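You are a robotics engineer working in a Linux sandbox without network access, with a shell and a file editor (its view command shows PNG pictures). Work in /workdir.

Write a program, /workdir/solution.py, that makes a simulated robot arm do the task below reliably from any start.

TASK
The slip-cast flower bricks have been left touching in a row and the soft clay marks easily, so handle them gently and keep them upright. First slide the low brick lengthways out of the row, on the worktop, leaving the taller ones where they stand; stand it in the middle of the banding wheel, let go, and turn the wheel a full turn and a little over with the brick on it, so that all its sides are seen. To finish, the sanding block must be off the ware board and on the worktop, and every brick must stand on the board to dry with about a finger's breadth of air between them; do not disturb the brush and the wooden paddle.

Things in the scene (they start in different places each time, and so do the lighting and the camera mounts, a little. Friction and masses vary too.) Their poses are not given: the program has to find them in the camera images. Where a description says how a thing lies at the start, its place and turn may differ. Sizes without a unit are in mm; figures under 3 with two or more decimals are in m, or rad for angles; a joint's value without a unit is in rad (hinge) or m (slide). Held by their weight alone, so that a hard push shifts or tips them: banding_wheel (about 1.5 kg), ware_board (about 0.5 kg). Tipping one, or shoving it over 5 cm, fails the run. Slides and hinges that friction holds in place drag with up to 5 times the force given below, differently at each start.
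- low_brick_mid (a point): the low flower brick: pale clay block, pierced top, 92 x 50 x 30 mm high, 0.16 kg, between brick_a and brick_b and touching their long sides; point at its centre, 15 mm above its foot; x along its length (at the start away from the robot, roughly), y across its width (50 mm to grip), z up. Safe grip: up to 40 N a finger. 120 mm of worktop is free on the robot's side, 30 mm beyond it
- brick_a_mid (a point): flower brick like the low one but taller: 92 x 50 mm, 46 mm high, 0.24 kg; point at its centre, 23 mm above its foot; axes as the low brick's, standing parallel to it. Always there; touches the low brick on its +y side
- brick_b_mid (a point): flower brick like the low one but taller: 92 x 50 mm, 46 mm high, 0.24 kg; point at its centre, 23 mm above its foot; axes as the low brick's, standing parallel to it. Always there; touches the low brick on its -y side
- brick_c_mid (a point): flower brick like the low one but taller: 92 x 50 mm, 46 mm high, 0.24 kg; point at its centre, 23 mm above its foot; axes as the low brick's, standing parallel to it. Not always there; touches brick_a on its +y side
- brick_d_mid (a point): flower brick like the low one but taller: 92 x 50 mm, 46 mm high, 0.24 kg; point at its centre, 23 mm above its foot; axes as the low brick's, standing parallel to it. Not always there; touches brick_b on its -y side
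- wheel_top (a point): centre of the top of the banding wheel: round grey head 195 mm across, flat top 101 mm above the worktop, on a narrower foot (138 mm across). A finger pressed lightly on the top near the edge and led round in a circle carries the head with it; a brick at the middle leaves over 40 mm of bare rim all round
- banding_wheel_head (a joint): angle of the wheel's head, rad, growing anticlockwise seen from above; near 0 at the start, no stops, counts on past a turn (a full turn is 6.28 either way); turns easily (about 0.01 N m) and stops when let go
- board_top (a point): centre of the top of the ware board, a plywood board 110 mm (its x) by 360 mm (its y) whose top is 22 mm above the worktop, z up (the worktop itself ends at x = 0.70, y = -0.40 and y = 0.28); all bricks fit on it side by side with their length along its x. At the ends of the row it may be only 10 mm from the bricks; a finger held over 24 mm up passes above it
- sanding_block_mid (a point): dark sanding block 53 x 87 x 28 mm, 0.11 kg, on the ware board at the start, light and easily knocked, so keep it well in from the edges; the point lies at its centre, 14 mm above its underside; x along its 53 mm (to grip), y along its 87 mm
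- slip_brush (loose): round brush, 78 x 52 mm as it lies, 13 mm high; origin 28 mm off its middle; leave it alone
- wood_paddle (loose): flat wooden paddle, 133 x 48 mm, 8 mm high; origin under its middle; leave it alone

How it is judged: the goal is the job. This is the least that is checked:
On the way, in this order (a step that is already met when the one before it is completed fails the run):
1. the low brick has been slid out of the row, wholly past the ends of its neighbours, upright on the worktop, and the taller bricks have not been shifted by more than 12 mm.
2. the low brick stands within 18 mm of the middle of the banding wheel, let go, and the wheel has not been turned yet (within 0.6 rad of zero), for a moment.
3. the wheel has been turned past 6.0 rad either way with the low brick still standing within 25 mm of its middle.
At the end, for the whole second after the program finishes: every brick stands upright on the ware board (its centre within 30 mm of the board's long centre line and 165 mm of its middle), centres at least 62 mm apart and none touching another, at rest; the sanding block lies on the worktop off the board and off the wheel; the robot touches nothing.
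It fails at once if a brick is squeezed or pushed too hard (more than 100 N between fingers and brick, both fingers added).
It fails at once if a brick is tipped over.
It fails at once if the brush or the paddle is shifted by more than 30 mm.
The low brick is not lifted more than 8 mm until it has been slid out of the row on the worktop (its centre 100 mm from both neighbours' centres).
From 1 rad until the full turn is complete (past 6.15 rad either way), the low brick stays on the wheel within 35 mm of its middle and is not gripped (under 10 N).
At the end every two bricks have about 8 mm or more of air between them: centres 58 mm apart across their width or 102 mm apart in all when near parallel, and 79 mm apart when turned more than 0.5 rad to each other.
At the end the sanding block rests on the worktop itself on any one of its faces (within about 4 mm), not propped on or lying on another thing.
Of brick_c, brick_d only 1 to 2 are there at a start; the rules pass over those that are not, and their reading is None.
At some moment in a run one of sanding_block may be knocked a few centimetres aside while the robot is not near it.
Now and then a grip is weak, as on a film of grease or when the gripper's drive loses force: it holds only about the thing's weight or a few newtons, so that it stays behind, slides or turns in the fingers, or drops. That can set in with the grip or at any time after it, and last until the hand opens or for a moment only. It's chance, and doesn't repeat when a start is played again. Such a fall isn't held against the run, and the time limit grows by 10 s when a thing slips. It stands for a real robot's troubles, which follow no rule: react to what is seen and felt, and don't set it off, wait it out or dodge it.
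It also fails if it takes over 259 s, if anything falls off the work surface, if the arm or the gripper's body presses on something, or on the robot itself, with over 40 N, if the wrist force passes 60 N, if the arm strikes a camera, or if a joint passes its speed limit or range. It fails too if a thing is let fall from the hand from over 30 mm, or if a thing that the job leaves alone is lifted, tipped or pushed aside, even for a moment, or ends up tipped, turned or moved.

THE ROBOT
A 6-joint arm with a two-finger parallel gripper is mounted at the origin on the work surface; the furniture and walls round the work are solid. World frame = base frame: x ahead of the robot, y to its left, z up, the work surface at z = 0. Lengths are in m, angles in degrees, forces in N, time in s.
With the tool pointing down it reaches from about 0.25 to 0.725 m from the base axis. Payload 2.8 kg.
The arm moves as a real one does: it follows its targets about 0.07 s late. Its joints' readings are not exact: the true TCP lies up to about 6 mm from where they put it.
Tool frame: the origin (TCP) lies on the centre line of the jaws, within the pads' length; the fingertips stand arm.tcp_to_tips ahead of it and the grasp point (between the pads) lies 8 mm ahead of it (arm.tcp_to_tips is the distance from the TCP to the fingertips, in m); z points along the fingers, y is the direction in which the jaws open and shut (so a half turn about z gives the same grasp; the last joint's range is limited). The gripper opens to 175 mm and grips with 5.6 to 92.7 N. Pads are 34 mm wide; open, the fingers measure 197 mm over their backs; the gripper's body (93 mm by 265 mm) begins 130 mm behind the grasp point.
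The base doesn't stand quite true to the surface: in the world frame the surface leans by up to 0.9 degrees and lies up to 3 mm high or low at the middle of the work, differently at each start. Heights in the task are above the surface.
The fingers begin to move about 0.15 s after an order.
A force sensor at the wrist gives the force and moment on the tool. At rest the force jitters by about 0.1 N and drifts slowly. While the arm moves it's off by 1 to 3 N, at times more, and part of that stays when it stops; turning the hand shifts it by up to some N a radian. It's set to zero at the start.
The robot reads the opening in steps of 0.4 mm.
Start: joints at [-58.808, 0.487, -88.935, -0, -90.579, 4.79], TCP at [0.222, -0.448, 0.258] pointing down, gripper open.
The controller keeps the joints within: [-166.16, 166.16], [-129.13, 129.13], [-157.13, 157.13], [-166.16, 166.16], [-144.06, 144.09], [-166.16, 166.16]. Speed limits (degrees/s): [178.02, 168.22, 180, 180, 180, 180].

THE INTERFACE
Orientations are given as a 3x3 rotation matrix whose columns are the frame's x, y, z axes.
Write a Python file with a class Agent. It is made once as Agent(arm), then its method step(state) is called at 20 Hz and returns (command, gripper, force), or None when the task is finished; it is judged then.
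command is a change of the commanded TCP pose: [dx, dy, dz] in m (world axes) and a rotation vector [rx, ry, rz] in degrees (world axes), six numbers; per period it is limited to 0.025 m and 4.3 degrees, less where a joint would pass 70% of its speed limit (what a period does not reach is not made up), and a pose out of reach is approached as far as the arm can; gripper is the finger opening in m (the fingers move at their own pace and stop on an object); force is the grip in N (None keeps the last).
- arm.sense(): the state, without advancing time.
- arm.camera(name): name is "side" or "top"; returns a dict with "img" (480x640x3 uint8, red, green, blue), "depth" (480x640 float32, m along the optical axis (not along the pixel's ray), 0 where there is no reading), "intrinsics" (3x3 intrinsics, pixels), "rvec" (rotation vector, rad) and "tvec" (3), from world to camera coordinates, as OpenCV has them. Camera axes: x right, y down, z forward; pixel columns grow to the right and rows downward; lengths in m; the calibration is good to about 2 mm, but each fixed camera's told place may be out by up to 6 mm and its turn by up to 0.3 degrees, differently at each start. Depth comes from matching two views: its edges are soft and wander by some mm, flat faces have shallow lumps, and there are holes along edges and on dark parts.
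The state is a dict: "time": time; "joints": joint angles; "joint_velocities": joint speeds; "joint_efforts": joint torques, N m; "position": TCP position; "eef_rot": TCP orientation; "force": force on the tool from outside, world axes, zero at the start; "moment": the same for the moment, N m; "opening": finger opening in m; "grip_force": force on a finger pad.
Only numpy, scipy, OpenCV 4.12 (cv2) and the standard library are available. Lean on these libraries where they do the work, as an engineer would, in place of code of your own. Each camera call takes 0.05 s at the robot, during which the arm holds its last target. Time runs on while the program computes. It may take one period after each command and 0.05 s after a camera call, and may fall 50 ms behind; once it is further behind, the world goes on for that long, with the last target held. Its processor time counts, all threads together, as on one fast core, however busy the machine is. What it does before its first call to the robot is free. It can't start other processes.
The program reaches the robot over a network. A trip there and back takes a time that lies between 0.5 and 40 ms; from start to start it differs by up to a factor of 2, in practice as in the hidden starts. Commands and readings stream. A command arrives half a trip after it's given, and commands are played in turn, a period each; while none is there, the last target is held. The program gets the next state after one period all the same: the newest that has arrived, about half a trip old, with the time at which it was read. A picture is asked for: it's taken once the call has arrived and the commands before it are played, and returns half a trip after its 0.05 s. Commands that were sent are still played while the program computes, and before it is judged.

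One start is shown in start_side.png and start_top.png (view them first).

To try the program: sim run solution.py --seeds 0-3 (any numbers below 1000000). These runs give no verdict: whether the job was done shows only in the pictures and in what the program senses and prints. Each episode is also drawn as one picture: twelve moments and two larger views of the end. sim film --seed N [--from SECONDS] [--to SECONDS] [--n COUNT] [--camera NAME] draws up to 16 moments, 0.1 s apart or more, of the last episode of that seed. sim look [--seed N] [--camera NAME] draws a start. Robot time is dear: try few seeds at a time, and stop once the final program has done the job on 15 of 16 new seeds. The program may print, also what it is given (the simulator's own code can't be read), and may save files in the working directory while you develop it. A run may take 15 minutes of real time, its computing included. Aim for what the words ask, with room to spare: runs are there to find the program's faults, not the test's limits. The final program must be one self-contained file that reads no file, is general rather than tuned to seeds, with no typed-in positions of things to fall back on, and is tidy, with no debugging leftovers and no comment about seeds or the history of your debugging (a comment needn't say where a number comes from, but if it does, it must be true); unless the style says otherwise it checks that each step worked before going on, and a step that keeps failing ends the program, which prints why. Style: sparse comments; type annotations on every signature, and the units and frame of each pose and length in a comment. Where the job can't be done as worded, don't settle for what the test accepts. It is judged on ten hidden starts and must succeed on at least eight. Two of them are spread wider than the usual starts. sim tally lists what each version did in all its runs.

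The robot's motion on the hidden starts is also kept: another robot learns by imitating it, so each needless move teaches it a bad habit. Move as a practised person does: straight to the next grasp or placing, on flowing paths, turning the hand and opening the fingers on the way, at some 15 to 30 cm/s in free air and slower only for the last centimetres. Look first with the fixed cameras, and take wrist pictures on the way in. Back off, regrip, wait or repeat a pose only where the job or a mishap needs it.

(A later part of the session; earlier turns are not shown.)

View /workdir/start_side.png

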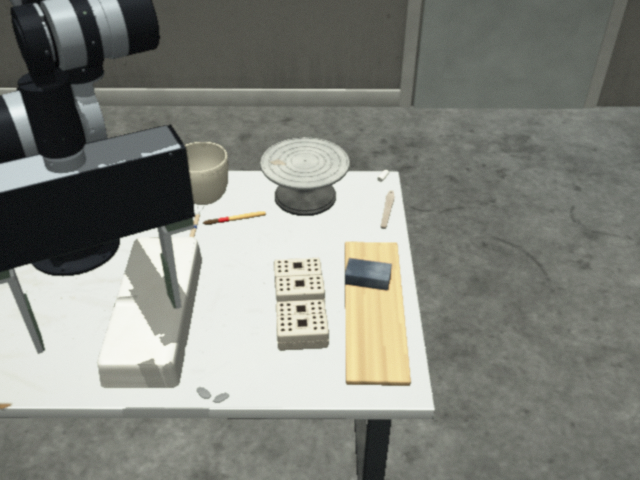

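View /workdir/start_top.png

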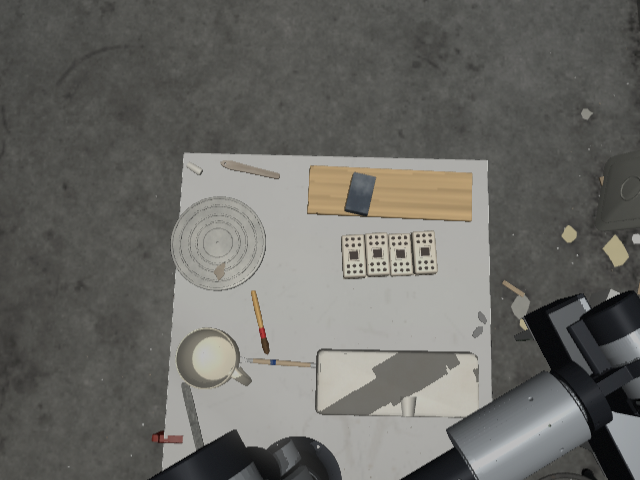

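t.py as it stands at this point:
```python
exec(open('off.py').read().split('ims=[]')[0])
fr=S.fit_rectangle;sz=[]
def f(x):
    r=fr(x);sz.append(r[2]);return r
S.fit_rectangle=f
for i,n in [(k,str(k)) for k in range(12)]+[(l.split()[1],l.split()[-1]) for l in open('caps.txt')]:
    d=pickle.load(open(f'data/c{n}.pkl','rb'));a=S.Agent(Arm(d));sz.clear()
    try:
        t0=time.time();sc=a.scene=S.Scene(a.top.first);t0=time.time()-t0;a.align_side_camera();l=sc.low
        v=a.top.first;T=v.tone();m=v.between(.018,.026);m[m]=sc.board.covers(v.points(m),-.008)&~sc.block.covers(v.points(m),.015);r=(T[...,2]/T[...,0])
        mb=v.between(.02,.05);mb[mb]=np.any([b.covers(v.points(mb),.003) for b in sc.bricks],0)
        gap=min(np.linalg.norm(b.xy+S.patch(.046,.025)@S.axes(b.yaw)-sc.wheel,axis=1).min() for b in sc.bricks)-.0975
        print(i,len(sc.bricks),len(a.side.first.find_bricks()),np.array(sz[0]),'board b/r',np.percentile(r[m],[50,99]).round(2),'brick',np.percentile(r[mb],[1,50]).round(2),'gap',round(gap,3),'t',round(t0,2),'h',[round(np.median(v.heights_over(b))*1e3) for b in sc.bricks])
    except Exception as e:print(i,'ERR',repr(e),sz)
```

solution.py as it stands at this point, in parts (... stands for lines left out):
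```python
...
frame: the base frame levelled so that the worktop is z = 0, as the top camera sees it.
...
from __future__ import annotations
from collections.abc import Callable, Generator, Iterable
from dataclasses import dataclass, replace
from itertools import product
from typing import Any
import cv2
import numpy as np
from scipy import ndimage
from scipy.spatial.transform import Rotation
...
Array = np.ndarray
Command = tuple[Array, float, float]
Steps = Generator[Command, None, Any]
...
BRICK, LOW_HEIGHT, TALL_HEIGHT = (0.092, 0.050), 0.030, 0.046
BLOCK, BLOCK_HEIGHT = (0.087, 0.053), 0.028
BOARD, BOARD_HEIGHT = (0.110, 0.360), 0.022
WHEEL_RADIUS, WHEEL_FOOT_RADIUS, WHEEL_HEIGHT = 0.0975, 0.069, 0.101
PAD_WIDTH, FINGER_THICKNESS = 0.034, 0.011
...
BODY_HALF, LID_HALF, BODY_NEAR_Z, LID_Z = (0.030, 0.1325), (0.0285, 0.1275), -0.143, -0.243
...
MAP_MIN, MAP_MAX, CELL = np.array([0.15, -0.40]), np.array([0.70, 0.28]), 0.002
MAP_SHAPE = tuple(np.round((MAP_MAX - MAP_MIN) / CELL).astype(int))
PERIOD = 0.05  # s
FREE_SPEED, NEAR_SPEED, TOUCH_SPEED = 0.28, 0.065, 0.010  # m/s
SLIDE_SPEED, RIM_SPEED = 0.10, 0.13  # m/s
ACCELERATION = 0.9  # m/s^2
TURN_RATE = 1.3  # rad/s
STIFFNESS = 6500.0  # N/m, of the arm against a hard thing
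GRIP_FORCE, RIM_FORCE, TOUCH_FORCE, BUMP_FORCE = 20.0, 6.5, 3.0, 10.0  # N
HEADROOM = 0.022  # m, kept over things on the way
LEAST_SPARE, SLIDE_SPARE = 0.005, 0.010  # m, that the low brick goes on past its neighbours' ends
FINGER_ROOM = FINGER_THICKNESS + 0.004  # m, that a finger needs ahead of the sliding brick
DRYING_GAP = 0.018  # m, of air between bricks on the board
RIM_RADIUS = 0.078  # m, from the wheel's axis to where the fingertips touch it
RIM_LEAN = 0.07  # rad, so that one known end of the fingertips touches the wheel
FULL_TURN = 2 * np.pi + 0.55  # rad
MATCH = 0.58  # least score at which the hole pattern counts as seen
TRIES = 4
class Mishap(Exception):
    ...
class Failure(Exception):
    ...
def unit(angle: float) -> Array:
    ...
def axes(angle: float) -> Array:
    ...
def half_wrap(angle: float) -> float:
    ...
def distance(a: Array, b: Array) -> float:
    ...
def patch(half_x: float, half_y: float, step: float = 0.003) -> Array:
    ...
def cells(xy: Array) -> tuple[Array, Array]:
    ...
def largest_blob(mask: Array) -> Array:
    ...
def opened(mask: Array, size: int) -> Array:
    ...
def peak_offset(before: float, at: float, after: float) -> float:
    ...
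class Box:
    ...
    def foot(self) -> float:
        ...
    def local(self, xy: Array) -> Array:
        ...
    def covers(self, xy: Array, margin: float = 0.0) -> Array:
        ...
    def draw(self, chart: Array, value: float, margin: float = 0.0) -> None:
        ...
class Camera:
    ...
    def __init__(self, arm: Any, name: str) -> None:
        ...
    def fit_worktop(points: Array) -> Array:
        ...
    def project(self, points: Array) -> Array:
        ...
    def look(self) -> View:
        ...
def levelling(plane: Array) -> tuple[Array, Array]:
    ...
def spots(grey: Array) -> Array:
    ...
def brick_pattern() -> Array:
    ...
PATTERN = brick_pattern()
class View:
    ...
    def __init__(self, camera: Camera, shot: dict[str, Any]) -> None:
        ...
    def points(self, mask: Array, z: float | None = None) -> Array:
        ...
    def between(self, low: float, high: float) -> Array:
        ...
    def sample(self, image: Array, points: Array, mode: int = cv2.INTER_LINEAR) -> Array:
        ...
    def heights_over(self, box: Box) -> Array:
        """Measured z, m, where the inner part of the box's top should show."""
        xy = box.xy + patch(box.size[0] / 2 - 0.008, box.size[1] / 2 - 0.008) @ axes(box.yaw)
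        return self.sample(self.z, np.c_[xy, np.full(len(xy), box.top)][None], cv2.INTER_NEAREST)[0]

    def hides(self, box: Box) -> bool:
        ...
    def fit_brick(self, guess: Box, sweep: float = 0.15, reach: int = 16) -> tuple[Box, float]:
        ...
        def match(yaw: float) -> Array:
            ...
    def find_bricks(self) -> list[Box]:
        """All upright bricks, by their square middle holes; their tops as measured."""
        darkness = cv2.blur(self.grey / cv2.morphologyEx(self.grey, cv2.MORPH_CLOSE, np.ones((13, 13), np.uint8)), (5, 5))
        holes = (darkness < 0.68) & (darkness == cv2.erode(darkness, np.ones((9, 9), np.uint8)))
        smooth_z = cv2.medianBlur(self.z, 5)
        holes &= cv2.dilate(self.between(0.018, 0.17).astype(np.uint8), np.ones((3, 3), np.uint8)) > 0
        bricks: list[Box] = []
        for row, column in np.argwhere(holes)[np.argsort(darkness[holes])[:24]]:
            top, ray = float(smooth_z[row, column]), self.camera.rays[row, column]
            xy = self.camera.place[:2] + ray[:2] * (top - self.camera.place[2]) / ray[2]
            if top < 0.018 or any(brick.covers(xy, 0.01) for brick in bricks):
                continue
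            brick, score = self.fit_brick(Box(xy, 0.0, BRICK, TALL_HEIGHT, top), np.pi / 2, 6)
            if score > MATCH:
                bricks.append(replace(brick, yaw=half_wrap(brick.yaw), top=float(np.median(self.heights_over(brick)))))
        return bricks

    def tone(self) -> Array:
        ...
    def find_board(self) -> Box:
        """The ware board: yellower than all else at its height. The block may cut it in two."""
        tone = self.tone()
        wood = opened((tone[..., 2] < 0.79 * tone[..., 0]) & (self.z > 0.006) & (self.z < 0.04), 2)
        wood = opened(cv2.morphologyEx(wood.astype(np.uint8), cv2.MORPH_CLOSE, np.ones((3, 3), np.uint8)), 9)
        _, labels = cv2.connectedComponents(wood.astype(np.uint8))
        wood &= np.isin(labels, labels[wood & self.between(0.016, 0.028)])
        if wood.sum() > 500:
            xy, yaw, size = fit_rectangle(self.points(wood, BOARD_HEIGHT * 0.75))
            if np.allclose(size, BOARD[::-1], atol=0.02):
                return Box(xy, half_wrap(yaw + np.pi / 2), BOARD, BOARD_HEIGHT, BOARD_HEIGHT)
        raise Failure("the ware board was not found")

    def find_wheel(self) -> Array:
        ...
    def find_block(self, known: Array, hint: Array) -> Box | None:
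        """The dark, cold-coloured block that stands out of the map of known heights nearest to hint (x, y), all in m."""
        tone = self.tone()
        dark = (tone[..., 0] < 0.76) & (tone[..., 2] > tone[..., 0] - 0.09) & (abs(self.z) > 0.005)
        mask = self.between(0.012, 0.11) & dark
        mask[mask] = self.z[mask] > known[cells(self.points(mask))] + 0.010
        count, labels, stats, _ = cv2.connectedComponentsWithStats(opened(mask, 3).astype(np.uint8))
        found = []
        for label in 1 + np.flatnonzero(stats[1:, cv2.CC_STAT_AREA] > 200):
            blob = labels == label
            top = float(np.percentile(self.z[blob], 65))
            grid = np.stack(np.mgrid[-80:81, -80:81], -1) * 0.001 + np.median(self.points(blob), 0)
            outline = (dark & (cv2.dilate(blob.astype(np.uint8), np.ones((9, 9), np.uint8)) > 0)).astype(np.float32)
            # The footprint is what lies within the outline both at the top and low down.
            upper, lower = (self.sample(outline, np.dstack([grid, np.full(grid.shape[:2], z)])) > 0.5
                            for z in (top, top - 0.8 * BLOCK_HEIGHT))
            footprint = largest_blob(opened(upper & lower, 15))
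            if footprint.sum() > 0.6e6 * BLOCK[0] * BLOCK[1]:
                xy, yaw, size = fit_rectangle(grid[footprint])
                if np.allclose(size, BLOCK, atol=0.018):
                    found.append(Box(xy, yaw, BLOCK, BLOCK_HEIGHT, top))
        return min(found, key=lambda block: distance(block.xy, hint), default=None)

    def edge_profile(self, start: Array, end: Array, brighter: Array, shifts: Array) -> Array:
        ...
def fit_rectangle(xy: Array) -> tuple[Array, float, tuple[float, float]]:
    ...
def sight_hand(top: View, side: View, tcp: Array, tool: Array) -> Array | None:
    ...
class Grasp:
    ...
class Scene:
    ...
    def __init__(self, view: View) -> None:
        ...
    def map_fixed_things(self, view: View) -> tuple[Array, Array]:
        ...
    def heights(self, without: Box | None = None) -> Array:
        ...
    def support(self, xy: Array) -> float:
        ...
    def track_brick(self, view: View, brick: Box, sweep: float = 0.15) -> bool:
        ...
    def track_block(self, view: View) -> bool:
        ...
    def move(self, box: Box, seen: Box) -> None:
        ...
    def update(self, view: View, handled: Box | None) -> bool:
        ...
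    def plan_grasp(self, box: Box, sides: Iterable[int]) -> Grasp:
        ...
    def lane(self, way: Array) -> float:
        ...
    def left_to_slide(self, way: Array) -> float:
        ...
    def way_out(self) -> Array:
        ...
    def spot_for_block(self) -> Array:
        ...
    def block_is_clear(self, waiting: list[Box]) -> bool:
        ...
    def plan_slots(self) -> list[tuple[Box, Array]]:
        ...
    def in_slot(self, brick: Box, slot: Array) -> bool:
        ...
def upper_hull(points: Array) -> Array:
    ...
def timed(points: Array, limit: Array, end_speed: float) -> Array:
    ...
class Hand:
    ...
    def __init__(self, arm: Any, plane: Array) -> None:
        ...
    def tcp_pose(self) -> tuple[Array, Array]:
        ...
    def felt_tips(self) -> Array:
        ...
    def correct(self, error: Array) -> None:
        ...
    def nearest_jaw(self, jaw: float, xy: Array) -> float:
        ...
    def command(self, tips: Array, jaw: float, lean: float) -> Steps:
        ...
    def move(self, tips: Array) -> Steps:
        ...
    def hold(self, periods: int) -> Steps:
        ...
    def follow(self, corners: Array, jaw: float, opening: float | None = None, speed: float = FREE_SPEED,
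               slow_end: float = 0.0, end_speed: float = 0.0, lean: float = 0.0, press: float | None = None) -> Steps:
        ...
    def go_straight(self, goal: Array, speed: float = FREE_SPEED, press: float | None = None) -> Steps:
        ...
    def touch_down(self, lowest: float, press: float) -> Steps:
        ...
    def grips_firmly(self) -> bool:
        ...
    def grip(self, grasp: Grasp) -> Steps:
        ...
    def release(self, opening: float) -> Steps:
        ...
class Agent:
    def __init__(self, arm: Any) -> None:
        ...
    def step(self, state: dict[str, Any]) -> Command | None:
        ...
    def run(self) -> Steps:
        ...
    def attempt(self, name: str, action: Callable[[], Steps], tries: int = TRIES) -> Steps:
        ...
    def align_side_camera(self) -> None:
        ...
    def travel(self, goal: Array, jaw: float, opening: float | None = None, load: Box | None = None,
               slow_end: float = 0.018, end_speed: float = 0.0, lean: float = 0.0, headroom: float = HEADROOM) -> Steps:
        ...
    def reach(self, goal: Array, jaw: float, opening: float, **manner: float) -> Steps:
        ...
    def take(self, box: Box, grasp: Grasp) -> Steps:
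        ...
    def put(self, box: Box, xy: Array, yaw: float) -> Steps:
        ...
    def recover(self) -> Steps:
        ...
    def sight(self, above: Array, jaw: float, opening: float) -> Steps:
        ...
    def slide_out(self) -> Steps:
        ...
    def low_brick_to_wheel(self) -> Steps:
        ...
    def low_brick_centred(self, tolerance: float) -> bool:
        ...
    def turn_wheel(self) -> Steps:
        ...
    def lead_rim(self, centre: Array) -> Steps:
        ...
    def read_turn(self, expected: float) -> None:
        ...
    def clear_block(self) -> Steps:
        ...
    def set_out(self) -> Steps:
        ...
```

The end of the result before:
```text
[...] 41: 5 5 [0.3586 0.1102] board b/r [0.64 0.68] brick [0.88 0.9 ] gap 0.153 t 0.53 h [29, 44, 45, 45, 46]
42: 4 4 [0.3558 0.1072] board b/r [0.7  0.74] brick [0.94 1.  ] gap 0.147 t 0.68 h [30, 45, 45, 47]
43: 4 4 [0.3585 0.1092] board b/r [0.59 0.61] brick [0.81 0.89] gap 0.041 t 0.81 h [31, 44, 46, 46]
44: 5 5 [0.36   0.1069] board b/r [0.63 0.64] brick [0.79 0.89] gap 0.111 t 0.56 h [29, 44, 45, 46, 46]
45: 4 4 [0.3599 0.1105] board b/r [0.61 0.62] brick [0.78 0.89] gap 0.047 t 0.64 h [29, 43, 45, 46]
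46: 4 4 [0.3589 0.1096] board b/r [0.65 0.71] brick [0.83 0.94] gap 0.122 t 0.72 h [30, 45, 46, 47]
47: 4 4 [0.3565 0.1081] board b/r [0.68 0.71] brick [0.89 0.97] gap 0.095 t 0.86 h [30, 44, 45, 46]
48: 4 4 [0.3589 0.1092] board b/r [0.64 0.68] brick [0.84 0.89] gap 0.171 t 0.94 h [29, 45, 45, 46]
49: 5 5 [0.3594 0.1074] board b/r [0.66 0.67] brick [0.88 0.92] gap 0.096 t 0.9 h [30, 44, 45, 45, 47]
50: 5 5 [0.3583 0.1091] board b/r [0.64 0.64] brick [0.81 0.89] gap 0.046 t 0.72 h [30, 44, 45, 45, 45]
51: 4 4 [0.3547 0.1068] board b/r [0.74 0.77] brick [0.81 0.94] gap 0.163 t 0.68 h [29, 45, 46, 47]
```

```bash
cd /workdir; python3 - <<'E'
exec(open('ed.py').read())
sect('''        tone = self.tone()
        wood = opened''',"        if wood.sum() > 500",'''        tone = self.tone()
        blueness = tone[..., 2] / (tone[..., 0] + 0.01)
        core = largest_blob(opened(self.between(0.015, 0.029), 9))
        limit = (np.median(blueness[core]) + 0.97) / 2 if core.any() else 0
        wood = ((blueness < limit) & (self.z > 0.006) & (self.z < 0.04)).astype(np.uint8)
        labels, count = ndimage.label(opened(cv2.morphologyEx(wood, cv2.MORPH_CLOSE, np.ones((3, 3), np.uint8)), 7))
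        wood = np.zeros(labels.shape, bool)
        for piece in (labels == label for label in range(1, count + 1)):
            if piece.sum() > 300 and abs(np.median(self.z[piece]) - BOARD_HEIGHT) < 0.005 and distance(
                    self.points(piece, BOARD_HEIGHT).mean(0), self.points(core).mean(0)) < BOARD[1] * 0.8:
                wood |= piece
''')
save()
E
cat > t3.py <<'E'
exec(open('off.py').read().split('ims=[]')[0])
n=[l.split()[-1] for l in open('caps.txt') if l.split()[1]=='20:'][0]
d=pickle.load(open(f'data/c{n}.pkl','rb'));a=S.Agent(Arm(d));o=S.View.fit_brick
def f(s,g,*k):
    r=o(s,g,*k);print(g.xy,round(g.top,3),r[0].xy,round(r[1],2));return r
S.View.fit_brick=f;a.top.first.find_bricks()
cv2.imwrite('a.png',cv2.resize(d['top']['img'][200:300,290:450,::-1],None,fx=7,fy=7,interpolation=2))
E
python3 t3.py; python3 t.py | cut -c1-32 | paste - - - -
```

View /workdir/a.png

```text
[ 0.477  -0.1672] 0.031 [ 0.4765 -0.1678] 0.9
[ 0.47   -0.0683] 0.045 [ 0.468  -0.0674] 0.98
[ 0.4822 -0.2152] 0.047 [ 0.4807 -0.2178] 0.94
[ 0.4348 -0.1355] 0.043 [ 0.4323 -0.1379] 0.36
[ 0.4837 -0.2666] 0.046 [ 0.4824 -0.2682] 0.95
[0.4702 0.1835] 0.098 [0.4702 0.1797] 0.26
[ 0.2132 -0.3358] 0.059 [ 0.2144 -0.3341] 0.27
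[ 0.1512 -0.2361] 0.052 [ 0.1524 -0.2335] 0.28
[ 0.2642 -0.1024] 0.037 [ 0.2662 -0.1016] 0.29
[ 0.2613 -0.0464] 0.053 [ 0.2588 -0.0483] 0.27
[0.5018 0.0398] 0.093 [0.4996 0.0358] 0.22
[0.5169 0.1532] 0.1 [0.5173 0.1594] 0.27
[0.5416 0.1513] 0.101 [0.5426 0.1567] 0.27
0 4 4 [0.3583 0.1106] board b/r 	1 4 4 [0.3585 0.1099] board b/r 	2 5 5 [0.3585 0.1073] board b/r 	3 5 5 [0.3605 0.1096] board b/r 
4 4 4 [0.3599 0.1106] board b/r 	5 5 5 [0.3568 0.1103] board b/r 	6 4 4 [0.3602 0.111 ] board b/r 	7 5 5 [0.3588 0.1106] board b/r 
8 5 5 [0.3582 0.1107] board b/r 	9 5 5 [0.3586 0.1093] board b/r 	10 4 4 [0.3607 0.1106] board b/r	11 4 4 [0.3607 0.1072] board b/r
12: 4 4 [0.3595 0.1104] board b/	13: 5 5 [0.3591 0.1108] board b/	14: 4 4 [0.3594 0.1098] board b/	15: 4 4 [0.3594 0.1098] board b/
16: 5 5 [0.3591 0.1111] board b/	17: 4 4 [0.3596 0.1093] board b/	18: 5 5 [0.3603 0.1115] board b/	19: 4 4 [0.3604 0.1105] board b/
20: ERR Failure('the ware board 	21: 4 4 [0.3605 0.1105] board b/	22: 5 5 [0.3586 0.1115] board b/	23: 5 5 [0.3594 0.1105] board b/
24: 4 4 [0.3591 0.1094] board b/	25: 4 4 [0.3571 0.1089] board b/	26: 5 5 [0.3562 0.1097] board b/	27: 5 5 [0.3594 0.1104] board b/
28: 4 4 [0.3608 0.1112] board b/	29: 4 4 [0.3605 0.1093] board b/	30: 5 5 [0.3591 0.1108] board b/	31: 5 5 [0.3572 0.1106] board b/
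32: 4 4 [0.3594 0.1104] board b/	33: 4 4 [0.358  0.1107] board b/	34: 5 5 [0.362  0.1119] board b/	35: 4 4 [0.3588 0.1103] board b/
36: 4 4 [0.3581 0.1103] board b/	37: 5 5 [0.3594 0.1106] board b/	38: 4 4 [0.3601 0.1108] board b/	39: 5 5 [0.3595 0.1106] board b/
40: 4 4 [0.3603 0.111 ] board b/	41: 5 5 [0.3587 0.1108] board b/	42: 4 4 [0.3578 0.1104] board b/	43: 4 4 [0.3587 0.1092] board b/
44: 5 5 [0.3604 0.1098] board b/	45: 4 4 [0.3602 0.1106] board b/	46: 4 4 [0.3599 0.1109] board b/	47: 4 4 [0.3578 0.1099] board b/
48: 4 4 [0.3593 0.1105] board b/	49: 5 5 [0.3593 0.1099] board b/	50: 5 5 [0.3599 0.1094] board b/	51: 4 4 [0.359  0.1091] board b/
```

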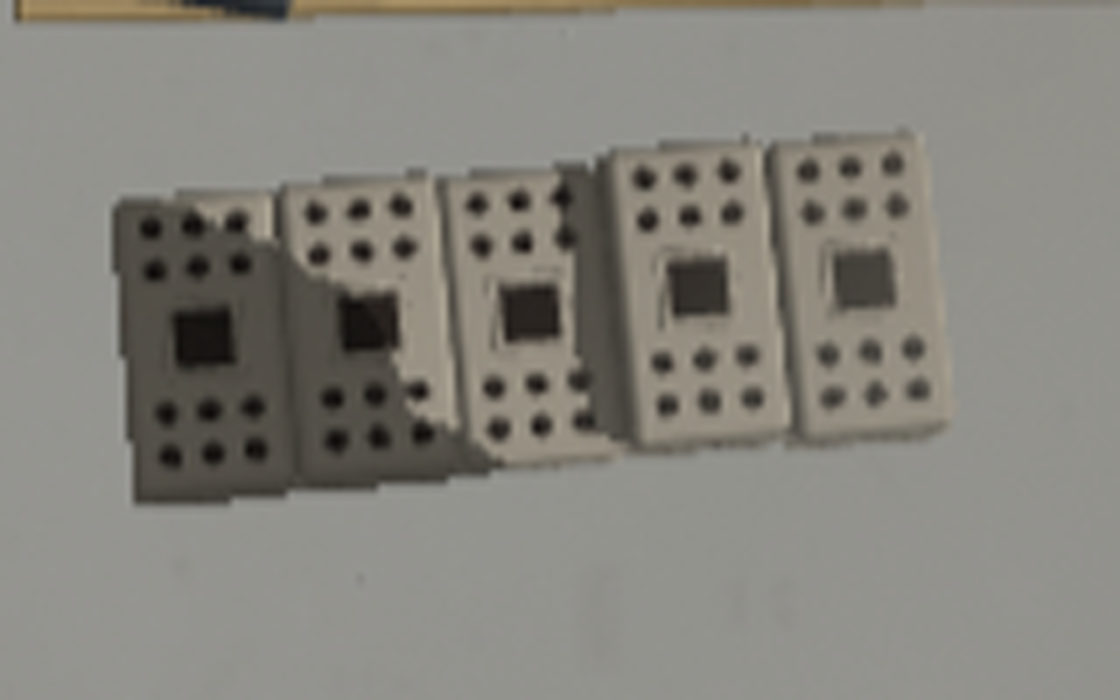

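```bash
cd /workdir; python3 - <<'E'
exec(open('ed.py').read())
sect("        smooth_z = cv2","            brick, score = self.fit_brick(Box(xy, 0.0",'''        raised = self.between(0.018, 0.17)
        holes &= cv2.blur(raised.astype(np.float32), (19, 19)) > 0.4
        bricks: list[Box] = []
        for row, column in np.argwhere(holes)[np.argsort(darkness[holes])[:24]]:
            around = np.s_[max(row - 9, 0):row + 10, max(column - 9, 0):column + 10]
            top, ray = float(np.median(self.z[around][raised[around]])), self.camera.rays[row, column]
            xy = self.camera.place[:2] + ray[:2] * (top - self.camera.place[2]) / ray[2]
            if any(brick.covers(xy, 0.01) for brick in bricks):
                continue
''')
rep('''        xy = box.xy + patch(box.size[0] / 2 - 0.008''','''        xy = box.xy + patch(box.size[0] / 2 - 0.008''')
save()
E
cat > t3.py <<'E'
exec(open('off.py').read().split('ims=[]')[0])
n=[l.split()[-1] for l in open('caps.txt') if l.split()[1]=='20:'][0]
d=pickle.load(open(f'data/c{n}.pkl','rb'));a=S.Agent(Arm(d));v=a.top.first;print(len(v.find_bricks()))
t=v.tone();b=t[...,2]/(t[...,0]+.01);core=S.largest_blob(S.opened(v.between(.015,.029),9));lim=(np.median(b[core])+.97)/2;print(lim)
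w=(b<lim)&(v.z>.006)&(v.z<.04)
cv2.imwrite('a.png',cv2.resize(np.hstack([v.colour[130:300,150:490,::-1],(np.dstack([w,core,v.depth==0])*255).astype('u1')[130:300,150:490]]),None,fx=2.5,fy=2.5,interpolation=0))
E
python3 t3.py
```

View /workdir/a.png

```text
5
0.8161081
```

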